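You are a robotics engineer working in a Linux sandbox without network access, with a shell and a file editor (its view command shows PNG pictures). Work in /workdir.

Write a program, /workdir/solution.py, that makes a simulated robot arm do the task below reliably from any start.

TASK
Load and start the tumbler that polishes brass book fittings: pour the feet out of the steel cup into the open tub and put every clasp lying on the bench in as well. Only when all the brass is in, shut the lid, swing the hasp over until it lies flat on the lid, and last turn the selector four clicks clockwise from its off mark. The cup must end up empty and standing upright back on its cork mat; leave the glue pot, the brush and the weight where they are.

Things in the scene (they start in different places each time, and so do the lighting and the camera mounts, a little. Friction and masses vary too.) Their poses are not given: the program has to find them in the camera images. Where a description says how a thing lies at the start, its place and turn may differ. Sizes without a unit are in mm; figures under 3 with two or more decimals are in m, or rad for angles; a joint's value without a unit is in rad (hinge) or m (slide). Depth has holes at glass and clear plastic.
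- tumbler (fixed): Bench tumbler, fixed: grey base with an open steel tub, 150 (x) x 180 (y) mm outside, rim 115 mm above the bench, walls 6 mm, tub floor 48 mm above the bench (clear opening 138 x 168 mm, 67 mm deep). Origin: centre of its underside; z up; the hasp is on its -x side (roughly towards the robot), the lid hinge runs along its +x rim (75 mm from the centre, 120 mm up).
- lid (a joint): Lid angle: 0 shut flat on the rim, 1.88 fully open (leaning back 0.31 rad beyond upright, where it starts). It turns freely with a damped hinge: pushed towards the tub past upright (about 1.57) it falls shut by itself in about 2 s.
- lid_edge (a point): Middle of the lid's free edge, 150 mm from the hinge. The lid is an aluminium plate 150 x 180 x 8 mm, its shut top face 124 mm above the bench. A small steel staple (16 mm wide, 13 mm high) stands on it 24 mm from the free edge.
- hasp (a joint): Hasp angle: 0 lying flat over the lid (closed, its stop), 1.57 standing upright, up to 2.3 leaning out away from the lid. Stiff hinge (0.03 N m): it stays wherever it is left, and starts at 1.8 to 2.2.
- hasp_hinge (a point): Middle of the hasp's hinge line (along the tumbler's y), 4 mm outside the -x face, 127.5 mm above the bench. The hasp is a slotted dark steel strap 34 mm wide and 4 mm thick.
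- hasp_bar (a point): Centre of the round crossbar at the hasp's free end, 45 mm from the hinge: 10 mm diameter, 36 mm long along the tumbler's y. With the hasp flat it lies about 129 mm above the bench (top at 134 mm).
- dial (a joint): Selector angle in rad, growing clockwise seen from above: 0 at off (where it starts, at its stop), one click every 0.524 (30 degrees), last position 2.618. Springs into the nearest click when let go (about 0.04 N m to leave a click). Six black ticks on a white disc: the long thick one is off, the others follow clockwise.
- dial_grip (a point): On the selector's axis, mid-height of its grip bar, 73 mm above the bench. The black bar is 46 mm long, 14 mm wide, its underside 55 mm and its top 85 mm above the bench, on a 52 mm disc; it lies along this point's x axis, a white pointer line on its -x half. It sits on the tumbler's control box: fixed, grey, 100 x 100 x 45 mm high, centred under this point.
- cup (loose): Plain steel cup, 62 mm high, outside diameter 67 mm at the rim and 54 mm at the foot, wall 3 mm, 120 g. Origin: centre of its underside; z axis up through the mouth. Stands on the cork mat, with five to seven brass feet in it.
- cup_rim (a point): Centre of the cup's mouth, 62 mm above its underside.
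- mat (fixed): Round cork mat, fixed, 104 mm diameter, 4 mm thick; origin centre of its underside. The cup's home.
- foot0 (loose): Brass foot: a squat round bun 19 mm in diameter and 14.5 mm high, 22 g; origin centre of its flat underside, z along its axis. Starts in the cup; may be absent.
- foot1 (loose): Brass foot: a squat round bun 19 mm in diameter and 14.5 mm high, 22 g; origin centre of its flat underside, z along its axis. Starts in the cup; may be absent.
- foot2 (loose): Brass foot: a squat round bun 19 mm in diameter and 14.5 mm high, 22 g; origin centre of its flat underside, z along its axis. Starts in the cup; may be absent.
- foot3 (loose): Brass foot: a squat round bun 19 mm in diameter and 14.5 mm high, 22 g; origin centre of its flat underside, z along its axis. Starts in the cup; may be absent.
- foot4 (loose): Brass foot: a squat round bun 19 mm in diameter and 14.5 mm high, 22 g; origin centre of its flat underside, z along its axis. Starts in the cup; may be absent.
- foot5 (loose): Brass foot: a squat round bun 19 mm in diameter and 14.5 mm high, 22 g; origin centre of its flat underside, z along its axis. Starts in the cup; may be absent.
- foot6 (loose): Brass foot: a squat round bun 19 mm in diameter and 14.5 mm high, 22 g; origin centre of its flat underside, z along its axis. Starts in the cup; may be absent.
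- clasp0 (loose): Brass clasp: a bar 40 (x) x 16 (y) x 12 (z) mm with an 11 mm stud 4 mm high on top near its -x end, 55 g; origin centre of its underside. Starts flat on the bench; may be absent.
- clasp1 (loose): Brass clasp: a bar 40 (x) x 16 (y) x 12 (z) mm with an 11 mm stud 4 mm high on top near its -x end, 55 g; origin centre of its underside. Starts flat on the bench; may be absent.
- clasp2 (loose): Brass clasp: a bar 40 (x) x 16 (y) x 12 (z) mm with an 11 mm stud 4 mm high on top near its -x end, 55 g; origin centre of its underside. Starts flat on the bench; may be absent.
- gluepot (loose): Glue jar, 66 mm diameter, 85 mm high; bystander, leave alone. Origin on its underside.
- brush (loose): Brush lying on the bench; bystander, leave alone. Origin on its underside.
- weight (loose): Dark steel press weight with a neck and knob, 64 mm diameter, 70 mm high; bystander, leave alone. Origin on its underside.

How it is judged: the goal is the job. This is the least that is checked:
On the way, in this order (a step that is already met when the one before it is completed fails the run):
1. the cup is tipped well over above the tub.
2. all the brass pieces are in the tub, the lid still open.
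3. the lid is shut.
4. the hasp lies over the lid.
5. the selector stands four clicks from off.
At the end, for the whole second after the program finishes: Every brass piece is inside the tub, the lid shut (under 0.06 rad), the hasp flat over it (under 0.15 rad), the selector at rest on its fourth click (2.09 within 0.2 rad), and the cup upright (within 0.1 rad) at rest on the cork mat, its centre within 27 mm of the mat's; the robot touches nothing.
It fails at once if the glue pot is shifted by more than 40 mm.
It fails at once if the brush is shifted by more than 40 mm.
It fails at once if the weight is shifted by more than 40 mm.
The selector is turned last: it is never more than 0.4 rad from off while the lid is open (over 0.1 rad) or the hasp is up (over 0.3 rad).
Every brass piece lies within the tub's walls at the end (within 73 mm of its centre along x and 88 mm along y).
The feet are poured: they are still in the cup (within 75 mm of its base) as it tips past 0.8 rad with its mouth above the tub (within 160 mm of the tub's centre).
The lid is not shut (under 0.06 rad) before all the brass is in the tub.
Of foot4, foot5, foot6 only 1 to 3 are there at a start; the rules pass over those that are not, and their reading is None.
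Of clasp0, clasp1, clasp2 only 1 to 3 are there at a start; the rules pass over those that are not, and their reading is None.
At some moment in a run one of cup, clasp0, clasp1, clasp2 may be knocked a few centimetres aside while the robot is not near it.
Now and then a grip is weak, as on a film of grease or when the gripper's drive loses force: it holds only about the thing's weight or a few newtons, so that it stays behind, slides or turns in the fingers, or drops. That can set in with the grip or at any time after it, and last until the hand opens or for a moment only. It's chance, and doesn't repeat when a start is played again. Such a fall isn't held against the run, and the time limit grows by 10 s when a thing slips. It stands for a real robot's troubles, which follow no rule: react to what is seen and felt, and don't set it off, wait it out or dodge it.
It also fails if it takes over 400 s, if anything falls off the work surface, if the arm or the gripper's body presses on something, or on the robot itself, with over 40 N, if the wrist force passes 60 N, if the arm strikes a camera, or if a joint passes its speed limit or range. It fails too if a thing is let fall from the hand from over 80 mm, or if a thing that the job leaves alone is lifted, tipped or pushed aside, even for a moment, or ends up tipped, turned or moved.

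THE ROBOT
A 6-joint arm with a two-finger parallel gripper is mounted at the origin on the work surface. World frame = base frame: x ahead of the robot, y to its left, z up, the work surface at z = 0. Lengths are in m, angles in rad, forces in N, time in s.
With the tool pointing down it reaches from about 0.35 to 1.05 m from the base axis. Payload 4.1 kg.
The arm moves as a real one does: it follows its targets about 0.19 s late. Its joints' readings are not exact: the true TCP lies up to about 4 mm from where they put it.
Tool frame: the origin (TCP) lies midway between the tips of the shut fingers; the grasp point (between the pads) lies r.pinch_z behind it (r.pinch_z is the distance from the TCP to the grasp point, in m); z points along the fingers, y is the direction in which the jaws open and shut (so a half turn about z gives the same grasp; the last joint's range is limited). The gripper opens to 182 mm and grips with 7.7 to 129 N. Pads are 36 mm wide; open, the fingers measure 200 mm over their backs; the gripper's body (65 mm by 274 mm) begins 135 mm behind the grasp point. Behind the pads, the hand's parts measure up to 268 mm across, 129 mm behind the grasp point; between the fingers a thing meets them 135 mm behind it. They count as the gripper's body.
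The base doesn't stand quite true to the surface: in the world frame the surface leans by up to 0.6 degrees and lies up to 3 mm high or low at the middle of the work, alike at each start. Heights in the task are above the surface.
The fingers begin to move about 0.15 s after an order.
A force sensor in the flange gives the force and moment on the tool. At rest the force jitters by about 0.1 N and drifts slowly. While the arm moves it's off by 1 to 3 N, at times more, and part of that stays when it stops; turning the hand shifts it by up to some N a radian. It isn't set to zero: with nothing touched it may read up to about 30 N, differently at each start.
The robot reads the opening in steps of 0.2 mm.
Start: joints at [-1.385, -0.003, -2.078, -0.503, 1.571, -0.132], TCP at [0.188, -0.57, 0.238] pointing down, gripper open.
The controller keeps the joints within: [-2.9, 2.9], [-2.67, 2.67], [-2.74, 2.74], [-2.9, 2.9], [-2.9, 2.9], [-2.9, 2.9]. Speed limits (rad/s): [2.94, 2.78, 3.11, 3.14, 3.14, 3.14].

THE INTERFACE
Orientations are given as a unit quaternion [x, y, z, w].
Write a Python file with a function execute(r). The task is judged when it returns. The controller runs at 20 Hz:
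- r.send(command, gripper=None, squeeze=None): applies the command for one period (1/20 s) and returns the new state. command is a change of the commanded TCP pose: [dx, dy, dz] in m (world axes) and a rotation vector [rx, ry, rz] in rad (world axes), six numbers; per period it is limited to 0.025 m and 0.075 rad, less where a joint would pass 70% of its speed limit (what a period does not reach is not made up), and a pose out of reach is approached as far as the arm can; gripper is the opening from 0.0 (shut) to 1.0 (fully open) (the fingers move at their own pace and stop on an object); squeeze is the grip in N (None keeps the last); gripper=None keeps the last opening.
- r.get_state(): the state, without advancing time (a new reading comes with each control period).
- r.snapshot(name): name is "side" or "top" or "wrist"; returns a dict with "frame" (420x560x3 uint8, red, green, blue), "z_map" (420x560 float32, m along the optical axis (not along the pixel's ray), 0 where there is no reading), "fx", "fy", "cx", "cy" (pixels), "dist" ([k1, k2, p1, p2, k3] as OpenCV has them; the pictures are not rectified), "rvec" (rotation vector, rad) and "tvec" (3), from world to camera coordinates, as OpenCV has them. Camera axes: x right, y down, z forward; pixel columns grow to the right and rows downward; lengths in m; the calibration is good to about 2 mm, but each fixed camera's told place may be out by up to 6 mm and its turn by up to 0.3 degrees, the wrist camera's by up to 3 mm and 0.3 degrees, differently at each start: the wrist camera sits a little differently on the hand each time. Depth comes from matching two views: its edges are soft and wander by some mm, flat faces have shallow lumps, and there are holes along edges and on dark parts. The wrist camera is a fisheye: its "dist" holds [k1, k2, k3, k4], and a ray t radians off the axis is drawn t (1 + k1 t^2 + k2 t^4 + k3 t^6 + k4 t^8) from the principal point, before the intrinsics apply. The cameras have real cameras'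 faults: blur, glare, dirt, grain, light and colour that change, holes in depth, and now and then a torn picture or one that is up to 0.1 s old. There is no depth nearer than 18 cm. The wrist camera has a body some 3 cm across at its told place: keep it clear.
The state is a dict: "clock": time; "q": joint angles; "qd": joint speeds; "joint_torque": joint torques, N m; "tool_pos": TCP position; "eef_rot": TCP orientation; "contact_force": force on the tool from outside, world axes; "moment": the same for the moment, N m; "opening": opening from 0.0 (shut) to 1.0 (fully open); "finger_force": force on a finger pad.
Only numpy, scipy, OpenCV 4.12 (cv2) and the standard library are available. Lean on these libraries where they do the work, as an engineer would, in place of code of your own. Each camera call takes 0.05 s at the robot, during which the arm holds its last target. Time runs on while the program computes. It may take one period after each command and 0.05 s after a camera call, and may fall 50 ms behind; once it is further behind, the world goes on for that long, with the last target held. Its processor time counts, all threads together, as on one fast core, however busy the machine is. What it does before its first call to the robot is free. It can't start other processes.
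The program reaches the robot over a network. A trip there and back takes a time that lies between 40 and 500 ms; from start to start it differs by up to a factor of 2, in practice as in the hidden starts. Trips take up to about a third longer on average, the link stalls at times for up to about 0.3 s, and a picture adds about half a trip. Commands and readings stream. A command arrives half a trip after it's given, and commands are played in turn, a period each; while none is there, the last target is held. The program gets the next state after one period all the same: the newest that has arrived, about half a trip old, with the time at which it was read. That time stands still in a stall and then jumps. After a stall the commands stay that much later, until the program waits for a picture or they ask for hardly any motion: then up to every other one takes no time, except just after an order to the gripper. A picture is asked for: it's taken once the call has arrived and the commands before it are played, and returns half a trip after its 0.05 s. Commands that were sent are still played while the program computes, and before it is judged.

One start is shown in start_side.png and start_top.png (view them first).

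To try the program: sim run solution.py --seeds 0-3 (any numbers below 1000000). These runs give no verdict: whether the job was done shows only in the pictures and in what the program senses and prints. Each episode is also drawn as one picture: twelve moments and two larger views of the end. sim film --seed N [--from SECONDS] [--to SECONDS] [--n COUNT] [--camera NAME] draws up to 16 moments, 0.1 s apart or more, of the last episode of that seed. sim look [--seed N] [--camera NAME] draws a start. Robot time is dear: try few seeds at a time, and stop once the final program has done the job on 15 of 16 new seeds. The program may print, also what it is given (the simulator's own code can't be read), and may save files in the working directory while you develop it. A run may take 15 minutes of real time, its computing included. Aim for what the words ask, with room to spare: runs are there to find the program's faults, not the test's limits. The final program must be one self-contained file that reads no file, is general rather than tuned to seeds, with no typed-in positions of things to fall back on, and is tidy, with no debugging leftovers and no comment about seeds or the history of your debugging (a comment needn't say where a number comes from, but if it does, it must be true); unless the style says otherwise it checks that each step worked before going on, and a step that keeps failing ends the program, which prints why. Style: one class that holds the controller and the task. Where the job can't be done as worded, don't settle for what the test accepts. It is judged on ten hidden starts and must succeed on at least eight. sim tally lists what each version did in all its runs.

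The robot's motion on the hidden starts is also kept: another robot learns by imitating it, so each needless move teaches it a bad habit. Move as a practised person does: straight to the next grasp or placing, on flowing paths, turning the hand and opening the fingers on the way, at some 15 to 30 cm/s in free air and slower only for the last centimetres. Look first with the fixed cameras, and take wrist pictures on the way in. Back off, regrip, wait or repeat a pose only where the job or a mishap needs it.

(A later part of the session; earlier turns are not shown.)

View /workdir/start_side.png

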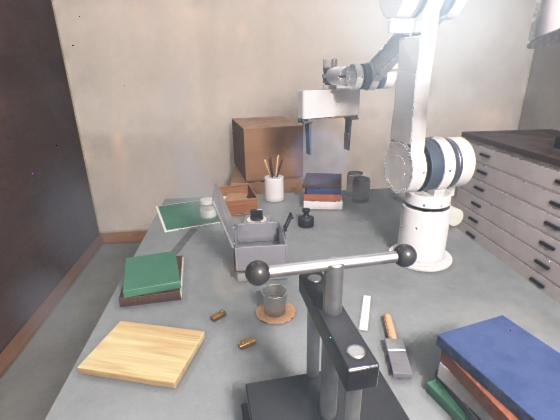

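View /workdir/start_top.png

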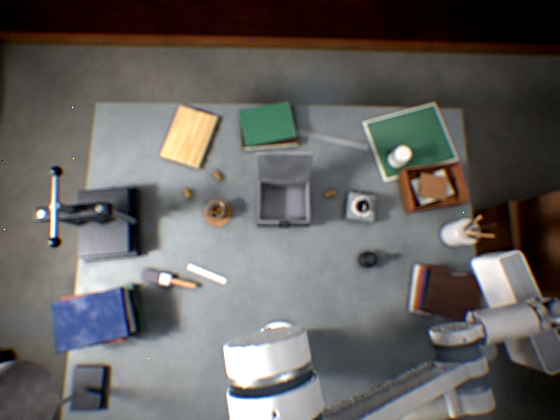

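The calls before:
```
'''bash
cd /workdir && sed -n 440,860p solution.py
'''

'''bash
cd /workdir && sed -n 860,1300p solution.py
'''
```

```text
        """Smoothed mean of a per-point quantity on the grid, and the density of points."""
        index = np.ravel_multi_index(self.cell_of(view.points[among]), GRID_SHAPE)
        total, count = (cv2.GaussianBlur(np.bincount(index, weights, np.prod(GRID_SHAPE))
                                         .reshape(GRID_SHAPE).astype(np.float32), (0, 0), sigma / CELL)
                        for weights in (values[among], None))
        return total / np.maximum(count, 1e-6), count

    def top_heights(self, view):
        heights = np.zeros(GRID_SHAPE, np.float32)
        np.maximum.at(heights, self.cell_of(view.points), view.height.astype(np.float32))
        return heights

    # ---------------------------------------------------------------- perception

    def calibrate_wrist_camera(self):
        """Measure how far the camera sits from its told place by where it sees the open fingers."""
        local = (self.look().own - self.state["tool_pos"]) @ self.axes(self.pose)
        seen = []
        for sign in (1, -1):
            x, y, z = local[(local[:, 1] * sign > 0) & (local[:, 2] > -0.05)].T
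            pad = (np.abs(x) < 0.01) & (z < -0.008)
            if pad.sum() < 50:
                return
            behind = (y - np.median(y[pad])) * sign
            edge = (z < -0.008) & (behind > 0.002) & (behind < 0.007) & (x > 0.008)
            face = (np.abs(behind) < 0.0015) & (np.abs(x) < 0.014)
            if edge.sum() < 10:
                return
            seen.append([np.median(x[edge]), np.median(y[pad]), np.percentile(z[face], 97)])
        self.camera_error = (np.mean(seen, axis=0) - FINGERS_SEEN).clip(-0.004, 0.004)

    def fit_tub(self, view, guess):
        """Fit (x, y, z, yaw) of the tumbler's faces to a picture; None if too little shows."""
        x, y = np.eye(3)[:2]
        faces = []
        for inset, facing in ((0.0, 1), (TUB_WALL, -1)):
            for sign in (1, -1):
                for normal, along, far, wide in ((x, y, TUB_X, TUB_Y), (y, x, TUB_Y, TUB_X)):
                    faces.append((sign * (far - inset) * normal + 0.083 * UP, along, UP,
                                  facing * sign * normal, wide - inset, 0.03))
        angle = LID_OPEN if self.lid_open else 0.0
        along, outer = -np.cos(angle) * x + np.sin(angle) * UP, np.sin(angle) * x + np.cos(angle) * UP
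        for normal in (outer, -outer):
            centre = TUB_X * x + LID_HINGE_Z * UP + LID_LENGTH / 2 * along + LID_HALF_THICK * normal
            faces.append((centre, y, along, normal, TUB_Y, LID_LENGTH / 2))
        faces.append((TUB_FLOOR * UP, x, y, UP, TUB_X - TUB_WALL, TUB_Y - TUB_WALL))
        eye = (view.eye - guess[:3]) @ self.tub_axes(guess)
        faces = [face for face in faces if (eye - face[0]) @ face[3] > 0]
        frames = np.array([face[1:4] for face in faces])
        origins = np.array([frame @ face[0] for frame, face in zip(frames, faces)])
        halves = np.array([(*face[4:], 0.0) for face in faces])

        def offsets(tub, points):
            local = (points - tub[:3]) @ self.tub_axes(tub)
            local = (local @ frames.reshape(-1, 3).T).reshape(len(points), -1, 3) - origins
            return np.linalg.norm((np.abs(local) - halves).clip(0), axis=2)

        points = view.points[(view.height > 0.042) & (np.hypot(*(view.points[:, :2] - guess[:2]).T) < 0.16)]
        points = points[::len(points) // 1500 + 1]
        if len(points) < 300:
            return None
        points = points[offsets(guess, points).min(1) < 0.018]
        if len(points) < 300:
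            return None
        tub = least_squares(lambda tub: np.r_[offsets(tub, points).min(1), 0.05 * (tub - guess)], guess,
                            loss="cauchy", f_scale=0.002, x_scale=[1, 1, 1, 10], max_nfev=25, xtol=1e-4).x
        distance = offsets(tub, points)
        support = np.bincount(distance.argmin(1)[distance.min(1) < 0.004], minlength=len(faces))
        if (support @ (np.abs(frames[:, 2]) > 0.9)).min() < 20:
            return None
        return tub

    def find_tub(self, view):
        """The open lid is the one high, wide plate that leans away from the robot."""
        band = (view.height > 0.19) & (view.height < 0.25)
        occupied = np.zeros(GRID_SHAPE, np.uint8)
        occupied[self.cell_of(view.points[band])] = 1
        count, labels = cv2.connectedComponents(cv2.dilate(occupied, self.disc(CELL)))
        labels = labels[self.cell_of(view.points[band])]
        for label in np.argsort(-np.bincount(labels, minlength=count)):
            points = view.points[band][labels == label].astype(float)
            if len(points) < 100:
                break
            spread, directions = np.linalg.eigh(np.cov(points.T))
            normal, centre = directions[:, 0], points.mean(0)
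            normal = normal * -np.sign(normal[:2] @ centre[:2])
            if abs(np.sqrt(12 * spread[2]) - 2 * TUB_Y) < 0.04 and abs(normal[2] + np.cos(LID_OPEN)) < 0.2:
                yaw = np.arctan2(-normal[1], -normal[0])
                back = TUB_X - LID_HALF_THICK - (centre[2] - LID_HINGE_Z) / np.tan(LID_OPEN)
                origin = centre - back * self.heading(yaw)
                tub = self.fit_tub(view, np.r_[origin[:2], self.bench_z(origin), yaw])
                if tub is not None:
                    return tub
        raise Mishap("the tumbler is not in the top picture")

    def find_round_thing(self, heights, density, rings, allowed, cap=0.03):
        """Where the heights best match the rings, and the misfit there from 0 to 1."""
        radius = CELL * np.hypot(*np.mgrid[-22:23, -22:23])
        seen, misfit = (density > 0.15).astype(np.float32), 0
        for inner, outer, height in rings:
            ring = ((radius >= inner) & (radius < outer)).astype(np.float32)
            error = seen * np.minimum(np.abs(heights - height) / cap, 1) + (1 - seen) * 0.4
            misfit = misfit + cv2.filter2D(error, -1, ring / ring.sum()) / len(rings)
        misfit[~allowed] = 1
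        best = np.unravel_index(misfit.argmin(), GRID_SHAPE)
        return np.r_[self.cells[best], self.bench_z(self.cells[best])], misfit[best]

    def survey(self):
        """Find everything, and map the obstacles, from the two fixed cameras."""
        top, side = self.look("top"), self.look("side")
        self.bench = (top.plane + side.plane) / 2
        self.tub = self.find_tub(top)
        side_tub = self.fit_tub(side, self.tub)
        if side_tub is not None:
            half = (side_tub - self.tub)[:2] / 2
            top.points[:, :2] += half
            side.points[:, :2] -= half
            self.tub[:2] += half
        self.tub[2] = self.bench_z(self.tub)

        x, y = self.tub_cells()
        tumbler = (x > -TUB_X - 0.016) & (x < 0.15) & (y < TUB_Y + 0.016)
        tumbler |= (x > -0.13) & (x < 0) & (y < 0.035)
        self.in_reach = self.within((0, 0), 0.9) & ~self.within((0, 0), 0.3)
        heights, density = self.plan_view(top, top.height, 0.003)
        free = self.in_reach & ~tumbler
        cup, cup_misfit = self.find_round_thing(heights, density, CUP_RINGS, free)
        self.dial, dial_misfit = self.find_round_thing(heights, density, DIAL_RINGS, free)
        if max(cup_misfit, dial_misfit) > 0.35:
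            raise Mishap("the cup or the selector is not in the top picture")
        self.cup = SimpleNamespace(base=cup + MAT_THICK * UP, axis=UP)
        self.mat, self.mat_measured, self.top_bias = cup, False, np.zeros(3)

        from_top, from_side = (cv2.medianBlur(cv2.morphologyEx(
            self.top_heights(view), cv2.MORPH_CLOSE, np.ones((3, 3))), 3) for view in (top, side))
        seen = density > 0.15
        solid = np.maximum(from_top, np.where(seen & (from_top < 0.02), 0, from_side))
        solid[tumbler | self.within(cup, 0.048)] = 0
        level = self.plan_view(top, top.height, 0.005)[0]
        level[~seen | tumbler | self.within(cup, MAT_R + 0.006)] = 0
        _, labels, stats, _ = cv2.connectedComponentsWithStats((level > 0.007).astype(np.uint8))
        large = (stats[:, cv2.CC_STAT_AREA] * CELL ** 2 > 0.0016)[labels] & (labels > 0)
        self.clutter = np.where(large | (solid > 0.026), solid, 0).astype(np.float32)
        self.pieces = []
        for view in (top, side):
            self.spot_pieces(view)
        self.bar_yaw = self.tub[3]
        self.measure_bar(top)

    def open_bench(self, margin):
        """Cells in reach that are clear of the clutter, the tumbler and the cup."""
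        x, y = self.tub_cells()
        taken = (self.clutter > 0) | ((np.abs(x) < TUB_X + 0.004) & (y < TUB_Y + 0.004))
        taken |= self.within(self.cup.base + CUP_HEIGHT / 2 * self.cup.axis, CUP_RIM_R)
        return self.in_reach & (cv2.dilate(taken.astype(np.uint8), self.disc(margin)) == 0)

    def spot_pieces(self, view):
        """Add likely brass from a fixed camera: small bumps on the bench that are yellowish."""
        free = self.open_bench(0.012) & ~self.within(self.mat, MAT_R + 0.012)
        low = (view.height < 0.025) & free[self.cell_of(view.points)]
        contrasts = []
        for values in (view.height, view.yellow):
            fine, density = self.plan_view(view, values, 0.007, low)
            contrasts.append(fine - self.plan_view(view, values, 0.03, low)[0])
        bump, tint = contrasts
        score = np.where(free & (density > 0.5), np.minimum(bump / 0.004, tint / 0.14), 0)
        peaks = (score == cv2.dilate(score, self.disc(0.028))) & (score > 1.15)
        for xy in self.cells[peaks]:
            if all(np.hypot(*(piece.at[:2] - xy)) > 0.03 for piece in self.pieces):
                near = low & (np.hypot(*(view.points[:, :2] - xy).T) < 0.028)
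                weights = (view.yellow[near] - np.median(view.yellow[near])).clip(1e-3) ** 2
                centre, yaw = self.long_axis(view.points[near, :2], weights)
                self.pieces.append(SimpleNamespace(at=np.r_[centre, self.bench_z(centre)], yaw=yaw,
                                                   length=0.04, width=0.016, seen_in=None))

    @staticmethod
    def long_axis(xy, weights=None):
        along = np.linalg.eigh(np.cov(xy.T, aweights=weights))[1][:, 1]
        return np.average(xy, axis=0, weights=weights).astype(float), np.arctan2(along[1], along[0])

    @staticmethod
    def outline(xy):
        """Centre, heading, length and width of the smallest rectangle round the points."""
        centre, (a, b), angle = cv2.minAreaRect(1000 * xy.astype(np.float32))
        return np.array(centre) / 1000, np.radians(angle + 90 * (b > a)), max(a, b) / 1000, min(a, b) / 1000

    def clusters(self, view, chosen, least):
        """Indices of the chosen points, grouped by what hangs together in plan view; strays are left out."""
        index = np.flatnonzero(chosen)
        cells = np.ravel_multi_index(self.cell_of(view.points[index]), GRID_SHAPE)
        counts = np.bincount(cells, minlength=np.prod(GRID_SHAPE)).reshape(GRID_SHAPE)
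        labels = cv2.connectedComponents((counts >= view.per_cell).astype(np.uint8))[1].ravel()[cells]
        return [index[labels == label] for label in np.flatnonzero(np.bincount(labels) >= least) if label]

    def update_pieces(self, view):
        """Drop the pieces that a wrist picture shows gone, and measure those it shows.

        The end of the brush's handle looks much like a clasp, so a piece must have a
        clasp's exact size, or be as low as brass and show bare bench beyond both ends.
        """
        cells = self.cell_of(view.points)
        tall = cv2.dilate((self.top_heights(view) > 0.026).astype(np.uint8), self.disc(CELL)) > 0
        heights, density = self.plan_view(view, view.height, 0.003, view.height < 0.026)
        bare, free = (density > 1.5) & (heights < 0.006), self.open_bench(0)
        self.pieces = [piece for piece in self.pieces if not bare[self.cell_of(piece.at)]]
        for index in self.clusters(view, (view.height > 0.008) & ~tall[cells], 40):
            centre, yaw, length, width = self.outline(view.points[index, :2])
            top, tint = np.percentile(view.height[index], 70), np.median(view.yellow[index])
            beyond = (length / 2 + np.linspace(0.004, 0.024, 6))[:, None] * self.heading(yaw)[:2]
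            whole = all(bare[self.cell_of(centre + sign * beyond)].any() for sign in (1, -1))
            clasp = abs(length - 0.04) < 0.004 and abs(width - 0.016) < 0.003 and abs(top - 0.0125) < 0.0015
            low = 0.0105 < top < (0.021 if length < 0.023 else 0.0168)
            brass = whole and low and tint > 0.15 and 0.014 < length < 0.062 and 0.011 < width < 0.045
            if not ((clasp and tint > 0.03) or brass) or not free[self.cell_of(centre)]:
                continue
            others = [piece for piece in self.pieces
                      if piece.seen_in is view or np.hypot(*(piece.at[:2] - centre)) > 0.022]
            if not clasp and np.hypot(*(centre - view.eye[:2])) > 0.2:
                if len(others) < len(self.pieces):
                    continue
                length, width = min(length, 0.04), 0.016
            self.pieces = others + [SimpleNamespace(at=np.r_[centre, self.bench_z(centre)], yaw=yaw,
                                                    length=length, width=width, seen_in=view)]

    def inspect(self, tub=False, holding=False):
        """Take a wrist picture and bring the bench, the loose things and (if asked) the tumbler up to date."""
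        view = self.look()
        if tub:
            fitted = self.fit_tub(view, self.tub)
            if fitted is not None:
                self.tub = fitted
        if view.shows_bench and not holding:
            self.bench = view.plane
            points = self.cup_like(view, 900)
            if points is not None and (self.cup_profile(points, self.cup)[0] > CUP_RIM_R + 0.014).mean() > 0.25:
                self.find_cup(view)
            if self.lid_open:
                self.update_pieces(view)
        return view

    @staticmethod
    def cup_profile(points, cup):
        """Distance of points from the cup's axis, and along it from its underside."""
        offset = points - cup.base
        along = offset @ cup.axis
        return np.linalg.norm(offset - along[:, None] * cup.axis, axis=1), along

    def fit_cup(self, points, eye, starts, upright=False):
        """Fit the cup's shell from each (middle, axis); return the best and its share of the points."""
        points = points[::len(points) // 350 + 1].astype(float)

        def cup_of(x):
            axis = UP if upright else x[3:] / np.linalg.norm(x[3:])
            return SimpleNamespace(base=x[:3] - CUP_HEIGHT / 2 * axis, axis=axis)

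        def misfits(x):
            """Distance of each point from the shell, and of the highest ones from the rim."""
            cup = cup_of(x)
            radius, along = self.cup_profile(points, cup)
            outward = points - cup.base - along[:, None] * cup.axis
            inner_face = (outward * (eye - points)).sum(1) < 0
            on_wall = along.clip(0, CUP_HEIGHT)
            wall = CUP_FOOT_R + (CUP_RIM_R - CUP_FOOT_R) * on_wall / CUP_HEIGHT - CUP_WALL * inner_face
            floor = CUP_WALL * ((eye - cup.base) @ cup.axis > 0)
            shell = np.minimum(np.hypot(radius - wall, along - on_wall),
                               np.hypot((radius - CUP_FOOT_R).clip(0), along - floor))
            return shell, np.sort(along)[-len(points) // 25:-2].mean() - CUP_HEIGHT + 0.003

        def residuals(x):
            shell, rim = misfits(x)
            softened = 0.003 * np.sqrt(np.log1p((shell / 0.003) ** 2))
            return np.r_[softened, 4 * rim, 0.05 * (x[3:] @ x[3:] - 1)]

        fits = []
        for middle, axis in starts:
            fits.append(least_squares(residuals, np.r_[middle, axis], x_scale=[1, 1, 1, 30, 30, 30],
                                      method="lm", max_nfev=150, ftol=1e-3))
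            as_expected = len(fits) == 1 and cup_of(fits[0].x).axis @ axis > 0.93
            if as_expected and (misfits(fits[0].x)[0] < 0.003).mean() > 0.7:
                break
        best = min(fits, key=lambda fit: fit.cost).x
        return cup_of(best), (misfits(best)[0] < 0.003).mean()

    def cup_like(self, view, least):
        """Points of the biggest thing standing where the map has none, or None."""
        ground = cv2.dilate(self.fixed_heights(), self.disc(0.008))[self.cell_of(view.points)]
        proud = (view.height > ground + 0.017) & (view.height < 0.14) & self.in_reach[self.cell_of(view.points)]
        groups = [index for index in self.clusters(view, proud, least)
                  if 0.045 < self.outline(view.points[index, :2])[2] < 0.13]
        return view.points[max(groups, key=len)] if groups else None

    def find_cup(self, view):
        """Measure the cup, standing or fallen, and the mat in a wrist picture."""
        points = self.cup_like(view, 900)
        if points is None:
            return False
        summit = np.percentile(points[:, 2], 98)
        middle = np.r_[self.outline(points[points[:, 2] > summit - 0.015, :2])[0], summit - CUP_HEIGHT / 2]
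        cup, share = self.fit_cup(points, view.eye, [(middle, UP)], upright=True)
        standing = share
        if share < 0.7:
            axes = [UP, -UP] + [self.heading(yaw) for yaw in np.arange(6) * np.pi / 3]
            tilted, tilted_share = self.fit_cup(points, view.eye, [(middle, axis) for axis in axes])
            if tilted_share > share + 0.12:
                cup, share = tilted, tilted_share
        ground = self.fixed_heights()[self.cell_of(cup.base)] + self.bench_z(cup.base)
        if share < 0.5 or cup.base[2] > ground + 0.06:
            return False
        if not self.mat_measured:
            heights, density = self.plan_view(view, view.height, 0.002, view.height < 0.008)
            mat, misfit = self.find_round_thing(heights, density, MAT_RINGS, self.within(self.mat, 0.1), MAT_THICK)
            if misfit < 0.33:
                self.mat, self.mat_measured = mat, True
            if np.hypot(*(cup.base - self.cup.base)[:2]) < 0.018:
                self.top_bias = (self.cup.base - cup.base) * [1, 1, 0]
        if cup.axis[2] > 0.98 and cup.base[2] < self.bench_z(cup.base) + 0.012:
            on_mat = np.hypot(*(cup.base - self.mat)[:2]) < MAT_R + 0.01
            cup.axis, cup.base[2] = UP, self.bench_z(cup.base) + MAT_THICK * on_mat
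        self.cup = cup
        return True

    def check_held_cup(self, view):
        """Correct the cup's pose in the tool frame if the picture shows that it slid or turned."""
        axes, held = self.axes(self.pose), self.held
        local, eye = (view.points - self.pose[:3]) @ axes, (view.eye - self.pose[:3]) @ axes
        middle = held.base + CUP_HEIGHT / 2 * held.axis
        ground = cv2.dilate(self.fixed_heights(), self.disc(0.008))[self.cell_of(view.points)]
        near = (np.linalg.norm(local - middle, axis=1) < 0.07) & (np.abs(local[:, 1]) < CUP_RIM_R)
        near &= view.height > ground + 0.018
        if near.sum() < 300 or self.gap() < CUP_LOST_GAP:
            raise Mishap("the cup is not in the hand")
        starts = [(middle, held.axis)] + [(middle, np.array([np.sin(angle), 0, -np.cos(angle)]))
                                          for angle in np.linspace(-1.4, 1.4, 5)]
        seen, share = self.fit_cup(local[near], eye, starts)
        shift, turn = seen.base - held.base, self.upright_pitch(seen) - self.upright_pitch(held)
        moved = shift @ held.axis < -0.005 or np.linalg.norm(shift) > 0.012 or abs(turn) > 0.06
        between_pads = np.linalg.norm(seen.base + CUP_HEIGHT / 2 * seen.axis) < 0.055
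        if share > 0.5 and between_pads and moved:
            # The cup turns about the pads or slides down, never up: do not let noise shorten it.
            pads = held.base + 0.05 * held.axis
            seen.base -= max(0.05 - (pads - seen.base) @ seen.axis, 0) * seen.axis
            self.held = seen

    def cup_is_empty(self, view):
        """True if the whole floor of the standing cup is in view, with nothing on it."""
        sight = view.eye - self.cup.base
        if self.cup.axis[2] < 0.95 or sight[2] < 3 * np.hypot(*sight[:2]):
            return False
        radius, along = self.cup_profile(view.points, self.cup)
        inside = (radius < CUP_FOOT_R - 0.008 + 0.1 * along) & (along < CUP_HEIGHT)
        floor = along < CUP_WALL + 0.007
        return (inside & ~floor).sum() < 70 and (inside & floor).sum() > 400

    @staticmethod
    def upright_pitch(held):
        """The hand's pitch at which the held cup stands upright."""
        return np.arctan2(held.axis[0], -held.axis[2])

    def measure_bar(self, view):
        """Centre and heading (up to a half turn) of the selector's bar; True if it shows at its true size."""
        near = np.hypot(*(view.points[:, :2] - self.dial[:2]).T) < 0.04
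        groups = self.clusters(view, near & (view.height > 0.068) & (view.height < BAR_TOP + 0.01), 10)
        if not groups:
            return False
        bar = view.points[max(groups, key=len)]
        if len(bar) > 200:
            bar = bar[bar[:, 2] > np.percentile(bar[:, 2], 80) - 0.005]
        centre, yaw, length, width = self.outline(bar[:, :2])
        self.dial, self.bar_yaw = np.r_[centre, self.bench_z(centre)], yaw
        return abs(length - BAR_LENGTH) < 0.005 and abs(width - BAR_WIDTH) < 0.005

    def lid_angle(self, view):
        x, y, z = self.to_tub(view.points).T
        plate = (np.abs(y) > 0.03) & (np.abs(y) < TUB_Y - 0.015) & (z > TUB_RIM - 0.02) & (z < 0.29)
        plate &= (x > -TUB_X + 0.012) & (x < 0.13) & (np.hypot(x - TUB_X, z - LID_HINGE_Z) > 0.06)
        if plate.sum() < 200:
            return LID_OPEN
        return np.median(np.arctan2(z[plate] - LID_HINGE_Z - LID_HALF_THICK, TUB_X - x[plate]))

    def hasp_angle(self, view):
        """Angle of the hasp from the top of its crossbar; None if that does not show."""
        x, y, z = (self.to_tub(view.points) - [HASP_X, 0, HASP_Z]).T
        radius = np.hypot(x, z)
        bar = (np.abs(y) < 0.017) & (radius > HASP_LENGTH - 0.005) & (radius < HASP_LENGTH + 0.008) & (z > 0.001)
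        if bar.sum() < 15:
            return None
        return np.median(np.arctan2(z[bar] - HASP_BAR_R, x[bar]))

    # ------------------------------------------------------------------ planning

    def last_pose(self):
        return self.way_out[-1][0] if self.way_out else self.pose

    def go(self, goal, then=(), load=None, margin=0.02, **options):
        """One flowing move: out of the last place, over to `goal`, and on through `then`."""
        if options.get("jaw"):
            load = self.finger_points(options["jaw"])
        waypoints = self.way_out + self.route(self.last_pose(), goal, load, margin) + list(then)
        self.way_out = []
        self.move(waypoints, **options)

    def cheapest(self, options, what):
        """The cheapest of (cost, first pose, plan), counting the way there; returns its plan."""
        start, best = self.last_pose(), (np.inf, None)
        ranked = sorted(((cost + self.travel_time(start, pose), cost, pose, plan)
                         for cost, pose, plan in options if np.isfinite(cost)), key=lambda item: item[0])
        for bound, cost, pose, plan in ranked:
            if bound > best[0] - 0.2:
                break
            way = np.array([start] + [waypoint for waypoint, _ in self.route(start, pose)])
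            q, slack, _ = self.solve_arm(way)
            total = cost + self.travel_time(way[:-1], way[1:]).sum()
            if slack[2:].min() > 0 and np.abs(np.diff(q, axis=0)).max() < 1.5 and total < best[0]:
                best = total, plan
        if best[1] is None:
            raise Mishap(f"there is no free way to {what}")
        return best[1]

    def pour_plans(self, held):
        """(cost, poses) for tipping the held cup along the tub, to either side, as low as is free."""
        middle, upright = held.base + CUP_HEIGHT / 2 * held.axis, self.upright_pitch(held)
```

```text
        middle, upright = held.base + CUP_HEIGHT / 2 * held.axis, self.upright_pitch(held)
        tips = np.vstack([self.cup_points(held), self.finger_points(2 * CUP_RIM_R)])
        tilts = np.linspace(0, POUR_TILT, 19)
        advance = np.interp(tilts, [0, 1.1, POUR_TILT], [-0.085, -0.012, 0.004])
        plans = []
        for turn in (1.25, 1.45, 1.65, 1.85, -1.25, -1.45, -1.65, -1.85):
            towards = self.tub[3] + turn
            poses = np.array([self.pose_with(self.from_tub(-0.012, 0, 0.15) + along * self.heading(towards),
                                             towards + np.pi * (upright < 0), upright - np.sign(upright) * tilt, middle)
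                              for tilt, along in zip(tilts, advance)])
            lift = self.lift_needed(poses, tips, 0.012, 0.012).clip(0)
            poses[:, 2] += self.arch(tilts, lift)
            strain = self.strain(self.solve_arm(poses)[1]).max()
            if np.isfinite(strain):
                plans.append((60 * lift[tilts > 1.6].max() + 15 * lift.max() + strain, poses))
        return plans

    def held_cup(self, pose):
        """The cup in the tool frame once the pads have squared it up."""
        axes = self.axes(pose)
        middle = (self.cup.base + CUP_HEIGHT / 2 * self.cup.axis - pose[:3]) @ axes * [1, 0, 1]
        axis = self.cup.axis @ axes * [1, 0, 1]
        axis /= np.linalg.norm(axis)
        return SimpleNamespace(base=middle - CUP_HEIGHT / 2 * axis, axis=axis)

    def standing_pose(self, yaw):
        """The pose with the held cup just over the mat, as upright as the hand's clearance allows."""
        upright = self.upright_pitch(self.held)
        pitch = np.clip(upright, -1.12, 1.25)
        height = self.bench_z(self.mat) + MAT_THICK + 0.0025 + CUP_FOOT_R * abs(np.sin(upright - pitch))
        return self.pose_with(np.r_[self.mat[:2], height], yaw, pitch, self.held.base)

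    def backed_off(self, pose, distance, height):
        return np.r_[pose[:3] - distance * self.axes(pose)[:, 2] + height * UP, pose[3:]]

    def cup_view(self, grasp):
        """Where to look at the cup on the way to `grasp`: more from above if the camera ends up low."""
        if grasp[4] > 0:
            return self.backed_off(grasp, 0.085, 0.04)
        steeper = grasp * [1, 1, 1, 1, 0.55, 1]
        view = self.backed_off(steeper, 0.1, 0.02)
        view[:3] -= 0.02 * self.axes(steeper)[:, 0]
        return view

    def cup_crowding(self, grasps, jaw=CUP_JAW):
        """The worst crowding on the way from each view of the cup to its grasp."""
        views = np.array([self.cup_view(pose) for pose in grasps])
        lined_up = np.array([self.backed_off(pose, 0.045, 0.02) for pose in grasps])
        return np.max([self.crowding(poses, jaw) for poses in (grasps, lined_up, views)], axis=0), views

    def plan_cup_grasp(self, yaws=None):
        """(grasp, view, opening). A full cup is taken with the hand leaning far back, so that the pour
        ends with the hand still above it; failing that, any way that gets it back on its mat."""
        self.build_map(cup=False)
        axis, in_tool = self.cup.axis, (0, 0, -self.r.pinch_z)
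        if axis[2] < -0.8:
            raise GiveUp("the cup stands upside down, and the hand cannot turn it over")
        in_tub = (np.abs(self.to_tub(self.cup.base)[:2]) < [TUB_X, TUB_Y]).all()
        point, jaw, rolls = self.cup.base + 0.031 * axis, CUP_JAW, [0.0]
        if in_tub:
            point, jaw, rolls = point + 0.012 * UP, 0.078, [0.0, 0.15, -0.15, 0.3, -0.3]
        if axis[2] > 0.95:
            pitches = (0.0, 0.4) if self.emptied or in_tub else (1.05, 0.9, 0.75, -1.05, -0.9, -0.75, 0.0)
            angles = self.lattice(pitches, np.arange(24) * np.pi / 12 if yaws is None else yaws)
        else:
            pitches, towards, tilt = (), np.arctan2(axis[1], axis[0]), np.arccos(axis[2])
            angles = [(sign * (upright - tilt), towards + np.pi * (sign < 0) + askew) for sign in (1, -1)
                      for upright in (0.45, 0.6, 0.8, 1.0, 1.15, 1.25) for askew in (0, 0.15, -0.15)]
        poses = np.array([self.pose_with(point, yaw, pitch, in_tool, roll) for pitch, yaw in angles for roll in rolls])
        costs, views = self.cup_crowding(poses, jaw)
        costs += 10 * np.abs(self.axes(poses)[:, :, 1] @ axis) + 5 * np.abs(poses[:, 5])
        costs += [10 * max(abs(self.upright_pitch(self.held_cup(pose))), 1.05) for pose in poses]
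        for pitch in () if self.emptied or in_tub else pitches:
            same = poses[:, 4] == pitch
            pours = self.pour_plans(self.held_cup(poses[same][0])) if np.isfinite(costs[same]).any() and pitch else []
            carries = [np.full(same.sum(), 40.0)]
            for cost, pour in pours:
                slack = self.solve_arm(np.linspace(poses[same], pour[0], 8).reshape(-1, 6))[1]
                carries.append(cost + 2 * self.travel_time(poses[same], pour[0])
                               + self.strain(slack).reshape(8, -1).max(0))
            costs[same] += np.min(carries, axis=0) + 3 * (1.05 - abs(pitch))
        self.build_map()
        return *self.cheapest(zip(costs, views, zip(poses, views)), "the cup"), jaw

    def plan_piece_grasp(self, piece):
        """Across the piece's middle if there is room, else end to end, off centre or leaning."""
        self.build_map(skip=piece)
        beside_mat = np.hypot(*(piece.at - self.mat)[:2]) < MAT_R + 0.035
        point = np.r_[piece.at[:2], self.bench_z(piece.at) + (0.005 if beside_mat else 0.0018)]
        variants = np.vstack([self.lattice((0, np.pi), [0], (0, 0.011, -0.011)),
                              self.lattice((0, np.pi), (0.2, -0.2, 0.4, -0.4), [0])])
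        options = []
        for turn, width, price in ((0, piece.width, 0), (np.pi / 2, piece.length, 1.5)):
            poses = np.array([self.pose_with(point, piece.yaw + turn + flip, pitch,
                                             (offset - PAD_HALF / 2 * np.sign(pitch), 0, 0))
                              for flip, pitch, offset in variants])
            poses[:, 2] = point[2] + PAD_HALF * np.abs(np.sin(poses[:, 4]))
            views = self.view_poses(poses)
            prices = price + 12 * np.abs(variants[:, 1]) + 150 * np.abs(variants[:, 2])
            prices += 0.5 * np.abs(poses[:, 3] - self.tub[3]) / TURN_RATE
            for jaw, tight in ((width + 0.022, 0), (width + 0.011, 1)):
                costs = self.crowding(poses, jaw) + prices + tight
                options += [(cost, view, (pose, view, jaw, width)) for cost, pose, view in zip(costs, poses, views)]
        return self.cheapest(options, "a piece of brass")

    def choose_piece(self, pieces, place):
        """The piece nearest to `place` that can be grasped, and the plan for it."""
        for piece in sorted(pieces, key=lambda piece: np.linalg.norm(piece.at - place[:3])):
            try:
                return piece, self.plan_piece_grasp(piece)
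            except Mishap:
                continue
        raise Mishap("there is no free way to any of the brass")

    def view_poses(self, grasps):
        """Free poses above the grasps and a little behind, so that the fingers do not hide the thing."""
        views = grasps.copy()
        views[:, :3] -= self.axes(grasps) @ [0.035, 0, 0.072]
        views[:, 2] += self.lift_needed(views, self.finger_points(0.055), 0.012, 0.02).clip(0)
        return views

    def plan_dial_stroke(self):
        """Start and end pose of the longest free turn of the bar, leaning the hand if that makes room."""
        clicks = self.clicks_to_go() or 1
        with_bar = self.clutter
        self.clutter = np.where(self.within(self.dial, 0.05), with_bar.clip(0, BOX_TOP), with_bar)
        self.build_map()
        self.clutter, options = with_bar, []
        point = np.r_[self.dial[:2], self.bench_z(self.dial) + BAR_TOP - FORK_DEPTH / 2]
        for flip, roll, count in self.lattice((0, np.pi), (0, 0.13, -0.13, 0.26, -0.26), range(1, abs(clicks) + 1)):
            turn = np.sign(clicks) * (count * CLICK + FORK_PLAY / (3 * PAD_HALF))
            start = self.pose_with(point, self.bar_yaw + flip, 0.0, (0, 0, -FORK_DEPTH / 2), roll)
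            sweep = np.linspace(start, start - [0, 0, 0, turn, 0, 0], 13)
            sweep[:, :3] = point + FORK_DEPTH / 2 * self.axes(sweep)[:, :, 2]
            if np.abs(np.diff(self.solve_arm(sweep)[0], axis=0)).max() < 1:
                cost = self.crowding(sweep, BAR_JAW).max() + 5 * abs(roll)
                cost += 5 * (count < abs(clicks)) + abs(clicks) - count
                options.append((cost, self.raised(start, 0.06), sweep))
        self.build_map()
        return self.cheapest(options, "the selector")

    # ---------------------------------------------------------------------- task

    def attempt(self, step, tries=4):
        """Run a step, again after each mishap; end the job if it keeps failing."""
        for _ in range(tries):
            try:
                return step()
            except Mishap as mishap:
                reason = mishap
                print(f"{self.state['clock']:.1f} s: {step.__name__}: {mishap}")
        raise GiveUp(f"{step.__name__} failed {tries} times, last because {reason}")

    def search_cup(self):
        """Find a cup that is not where it was in the top picture, and measure it from above."""
        points = self.cup_like(self.look("top"), 80)
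        place = self.pose[:3] if points is None else points.mean(0)
        self.build_map()
        view = self.pose_with(np.r_[place[:2], 0.22], self.tub[3], 0.0, (0.03, 0, 0))
        lift = self.lift_needed(view[None], self.finger_points(CUP_JAW)).clip(0)[0]
        self.go(self.raised(view, lift), jaw=CUP_JAW)
        picture = self.inspect()
        if not self.find_cup(picture):
            raise Mishap("the cup is not to be seen")
        return picture

    def take_cup(self):
        """Look at the cup on the way in, and grasp it unless it turns out to be done with."""
        for _ in range(3):
            pose, view, jaw = self.plan_cup_grasp()
            self.go(view, jaw=jaw, jaw_at=0.3)
            expected, picture = self.cup.base, self.inspect()
            if not self.find_cup(picture):
                picture = self.search_cup()
            if self.cup_lost:
                self.emptied, self.cup_lost = self.emptied or self.cup_is_empty(picture), False
            if self.emptied and self.cup_is_home():
                return
            unmoved = np.linalg.norm(self.cup.base - expected) < 0.015 and pose[5] == 0
            pose, view, jaw = self.plan_cup_grasp(pose[3] + np.array([0, 0.15, -0.15]) if unmoved else None)
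            if self.travel_time(self.pose, view) < 0.3:
                break
        else:
            raise Mishap("the cup keeps moving out of the grasp's way")
        lined_up = self.backed_off(pose, 0.045, 0.02)
        self.move([(lined_up, FAST), (self.backed_off(pose, 0.012, 0), NEAR), (pose, SLOW)], jaw=jaw)
        width = self.grip(CUP_SQUEEZE)
        if abs(width - CUP_FOOT_R - CUP_RIM_R) > 0.012 or self.grip_is_weak():
            self.release(jaw)
            self.way_out = [(lined_up, NEAR)]
            raise Mishap("the fingers have no firm hold of the cup")
        self.way_out = [(self.backed_off(pose, 0.05, 0) if pose[5] else self.raised(pose, 0.03), NEAR)]
        self.held = self.held_cup(pose)

    def pour(self):
        """Tip the cup over the tub, unless the way it is held does not allow that."""
        self.build_map(cup=False)
        plans = self.pour_plans(self.held)
        if not plans:
            return
        poses = self.cheapest([(cost, poses[0], poses) for cost, poses in plans], "the pour")
        self.go(poses[0], load=self.cup_points(self.held), holding=CUP_LOST_GAP, firmly=True)
        self.check_held_cup(self.inspect(tub=True, holding=True))
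        self.build_map(cup=False)
        plans = [(cost + 2 * self.travel_time(self.pose, poses[0]), poses)
                 for cost, poses in self.pour_plans(self.held) if abs(poses[0, 3] - self.pose[3]) < 0.5]
        if not plans:
            return
        poses = min(plans, key=lambda plan: plan[0])[1]
        self.move([(pose, NEAR) for pose in poses], holding=CUP_LOST_GAP, firmly=True)
        self.pause(0.25)
        self.check_held_cup(self.look())
        if abs(self.upright_pitch(self.held) - self.pose[4]) > POUR_TILT - 0.4:
            self.way_out = [(pose, FAST) for pose in poses[::-1][:8]]
        else:
            self.way_out = [(self.raised(self.pose, 0.04), NEAR)]

    def set_cup_down(self):
        """Stand the cup in the middle of the mat, let go, and draw back to where it can be seen."""
        self.build_map(cup=False)
        for _ in range(4):
            pitch = self.upright_pitch(self.held)
            poses = np.array([self.standing_pose(self.last_pose()[3] + turn) for turn in np.arange(24) * np.pi / 12])
            pose = self.cheapest(zip(self.cup_crowding(poses)[0], self.raised(poses, 0.03), poses), "the mat")
            self.go(self.raised(pose, 0.03), load=self.cup_points(self.held), holding=CUP_LOST_GAP)
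            self.check_held_cup(self.look())
            if abs(self.upright_pitch(self.held) - pitch) < 0.15:
                break
            self.way_out = [(self.raised(self.pose, 0.02), NEAR)]
        pose = self.standing_pose(pose[3])
        self.move([(self.raised(pose, 0.008), NEAR), (pose, SLOW / 2)])
        self.pause(0.1)
        self.release(CUP_JAW)
        self.held, self.cup = None, SimpleNamespace(base=self.mat + MAT_THICK * UP, axis=UP)
        self.way_out = [(self.backed_off(pose, 0.012, 0.004), NEAR), (self.backed_off(pose, 0.045, 0.03), FAST)]
        self.build_map()
        views = np.array([self.pose_with(self.mat + 0.02 * UP, pose[3] + turn, pitch, (0.035, 0, 0.12))
                          for turn in (0, 0.4, -0.4, 0.8, -0.8) for pitch in (0.0, 0.3)])
        self.go(self.cheapest(zip(self.crowding(views, CUP_JAW), views, views), "a view of the cup"))

    def handle_cup(self):
        """Pour the feet out if they are still in the cup, and stand it on its mat."""
        try:
            if self.held is None:
                if self.cup_lost and not self.find_cup(self.inspect()):
                    self.search_cup()
                self.take_cup()
                if self.held is None:
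                    return
                if not self.emptied and self.pose[5] == 0:
                    self.pour()
            self.set_cup_down()
        except Mishap:
            if self.held is not None and self.gap() < CUP_LOST_GAP:
                self.held, self.cup_lost = None, True
                self.move([(self.backed_off(self.pose, 0.04, 0.04), NEAR)], jaw=CUP_JAW, jaw_at=0.5)
            raise
        view = self.inspect()
        if not self.find_cup(view):
            self.cup_lost = True
            raise Mishap("the cup is not to be seen on its mat")
        self.emptied = self.cup_is_empty(view) or not self.lid_open
        if not self.emptied:
            raise Mishap("the cup is not empty yet")
        if not self.cup_is_home():
            raise Mishap("the cup does not stand in the middle of its mat")

    def cup_is_home(self):
        return self.cup.axis[2] > 0.995 and np.hypot(*(self.cup.base - self.mat)[:2]) < 0.017

    def keep_cup_home(self):
        """True if the top picture shows the cup on its mat; if not, go and put it back."""
        top = self.look("top")
        heights, density = self.plan_view(top, top.height, 0.003)
        place, misfit = self.find_round_thing(heights, density, EMPTY_CUP_RINGS, self.within(self.mat, 0.15))
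        place -= self.top_bias
        if misfit > 0.38 or np.hypot(*(place - self.mat)[:2]) > 0.018:
            print(f"{self.state['clock']:.1f} s: the cup is not seen on the middle of its mat")
            if misfit < 0.38:
                self.cup = SimpleNamespace(base=place + MAT_THICK * UP, axis=UP)
            self.attempt(self.handle_cup)
            return False
        return True

    def respot_pieces(self):
        for name in ("top", "side"):
            self.spot_pieces(self.look(name))

    def take_piece(self):
        """Look at the nearest piece of brass on the way in, and grasp it."""
        piece, (_, view, jaw, _) = self.choose_piece(self.pieces, self.last_pose())
        for _ in range(3):
            self.go(view, jaw=jaw, jaw_at=0.3)
            picture = self.inspect()
            near = [other for other in self.pieces
                    if other.seen_in is picture and np.linalg.norm(other.at - piece.at) < 0.15]
            if not near:
                self.forget(piece)
                self.respot_pieces()
                raise Mishap("the brass is not where it was seen")
            piece, (pose, view, jaw, width) = self.choose_piece(near, piece.at)
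            if self.travel_time(self.pose, view) < 0.45:
                break
        else:
            raise Mishap("the brass keeps moving out of the grasp's way")
        self.go(self.raised(pose, 0.045), [(self.raised(pose, 0.012), NEAR), (pose, SLOW)], margin=0.012, jaw=jaw)
        self.way_out = [(self.raised(pose, 0.025), NEAR)]
        gap = self.grip(PIECE_SQUEEZE)
        if not 0.008 < gap < width + 0.008:
            self.release(jaw)
            raise Mishap("the fingers missed the brass")
        self.forget(piece)
        self.carrying = True

    def forget(self, piece):
        self.pieces = [other for other in self.pieces if other is not piece]

    def load_piece(self):
        """Carry one piece of brass from the bench and let it go just above the tub's floor."""
        if not self.carrying:
            if not self.pieces:
                return
            self.take_piece()
        gap = self.jaw
        spot = self.from_tub(-0.015, np.sign(self.to_tub(self.pose[:3])[1]) * 0.03 * (1 - self.loaded % 3),
                             TUB_FLOOR + 0.04)
        poses = np.array([self.pose_with(spot, self.pose[3] + turn) for turn in np.arange(24) * np.pi / 12])
        drop = self.cheapest(zip(self.crowding(poses, gap + 0.012), self.raised(poses, 0.06), poses), "the tub")
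        try:
            self.go(self.raised(drop, 0.06), [(drop, NEAR)], holding=0.007)
        except Mishap:
            if self.gap() < 0.007:
                self.carrying = False
                self.release(0.04)
                self.way_out = [(self.raised(self.pose, 0.02), NEAR)]
                self.inspect()
                if not any(np.hypot(*(piece.at - self.pose[:3])[:2]) < 0.15 for piece in self.pieces):
                    self.respot_pieces()
            raise
        self.release(gap + 0.012)
        self.carrying = False
        self.loaded += 1
        self.way_out = [(self.raised(drop, 0.06), FAST)]

    def load_brass(self):
        """Load every piece, until a view from over the lid, which also shows what it hid, finds none."""
        for _ in range(20):
            if self.pieces or self.carrying:
                self.attempt(self.load_piece, tries=5)
            elif not self.cup_is_home():
                self.attempt(self.handle_cup)
            else:
                self.build_map()
                self.go(self.tub_pose(0.0, 0.27), [(self.tub_pose(0.06, 0.295), FAST)], jaw=0.05, jaw_at=0.4)
                self.inspect(tub=True)
                if not self.pieces:
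                    return
        raise GiveUp("there is still brass on the bench")

    def tub_pose(self, x, z):
        return self.pose_with(self.from_tub(x, 0, z), self.tub[3])

    def shut_lid(self):
        """Draw the lid past upright with the fingers either side of its staple, and watch it fall."""
        path = [(0.13, 0.297, FAST), (0.167, 0.28, FAST), (0.167, 0.243, NEAR), (0.055, 0.243, NEAR),
                (0.03, 0.29, FAST), (-0.05, 0.285, FAST), (-0.125, 0.225, FAST)]
        self.move(self.way_out + [(self.tub_pose(x, z), speed) for x, z, speed in path], jaw=0.05)
        self.step(self.pose, 0.014)
        self.pause(0.3)
        for _ in range(6):
            view = self.look()
            angle = self.lid_angle(view)
            if angle < 0.04:
                x, y, z = self.to_tub(view.points).T
                plate = (np.abs(x + 0.02) < 0.04) & (np.abs(np.abs(y) - 0.05) < 0.02)
                self.tub[2] += np.median(z[plate]) - LID_HINGE_Z - LID_HALF_THICK
                self.lid_open, self.way_out = False, []
                return
        self.way_out = [(self.tub_pose(-0.1, 0.297), FAST)]
        raise Mishap(f"the lid stands at {angle:.2f} rad")

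    def close_hasp(self):
        """Push the crossbar past upright with the fingers' edge, then lay it down under their tips."""
        # Path of the fingertips' leading edge, relative to the hasp's hinge.
        edge = [(-0.05, 0.05, FAST), (-0.047, 0.028, NEAR), (-0.02, 0.034, NEAR), (-0.005, 0.038, 0.1),
                (0.007, 0.040, 0.1), (0.0165, 0.043, 0.1), (0.028, 0.041, 0.1), (0.045, 0.031, 0.1),
                (0.062, 0.019, 0.1), (0.071, 0.013, SLOW), (0.072, HASP_FLAT_TOP - HASP_Z - self.hasp_press, SLOW / 2)]
        path = [(self.tub_pose(HASP_X + x - PAD_HALF, HASP_Z + z), speed) for x, z, speed in edge]
        try:
            self.move([(self.tub_pose(-0.14, 0.205), FAST)] + path, jaw=0.014)
            self.pause(0.15)
        finally:
            self.move([(self.raised(self.pose, 0.03), NEAR), (self.tub_pose(-0.075, 0.21), FAST)])
        view = self.inspect()
        angle = self.hasp_angle(view)
        if angle is None or angle > 0.09:
            self.hasp_press += 0.001
            raise Mishap("the hasp is not seen lying flat")

    def clicks_to_go(self):
        if self.off_yaw is None:
            return 4
        return 4 - round((self.off_yaw - self.bar_yaw) / CLICK) % 6

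    def turn_selector(self):
        """Turn the bar clockwise until the picture shows it four clicks from where it stood.

        The fingers fork the bar with some play instead of clamping it, so that being
        a little off its axis puts no side load on the shaft; the click takes up the play.
        """
        for _ in range(6):
            if not self.measure_bar(self.inspect()):
                self.approach_selector()
                raise Mishap("the selector's bar does not show clearly")
            if self.off_yaw is None:
                self.off_yaw = self.bar_yaw
            if self.clicks_to_go() == 0:
                return
            sweep = self.plan_dial_stroke()
            start, roll = sweep[0], abs(sweep[0, 5])
            self.go(self.raised(start, 0.045), [(self.raised(start, 0.022), NEAR), (start, 0.1)],
                    margin=0.012, jaw=BAR_JAW)
            try:
                self.move([(pose, NEAR) for pose in sweep],
                          jaw=BAR_WIDTH / np.cos(roll) + FORK_DEPTH * np.tan(roll) + FORK_PLAY)
            finally:
                view = self.view_poses(self.pose[None])[0]
                self.move([(self.raised(self.pose, 0.035), NEAR), (view, FAST)], jaw=BAR_JAW)
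        raise GiveUp("the selector does not come to its fourth click")

    def approach_selector(self):
        self.go(self.view_poses(self.plan_dial_stroke()[:1])[0], jaw=BAR_JAW, jaw_at=0.3)

    def run(self):
        try:
            self.attempt(self.survey)
            self.calibrate_wrist_camera()
            self.attempt(self.handle_cup, tries=7)
            self.attempt(self.load_brass)
            self.attempt(self.shut_lid, tries=3)
            self.attempt(self.close_hasp, tries=3)
```

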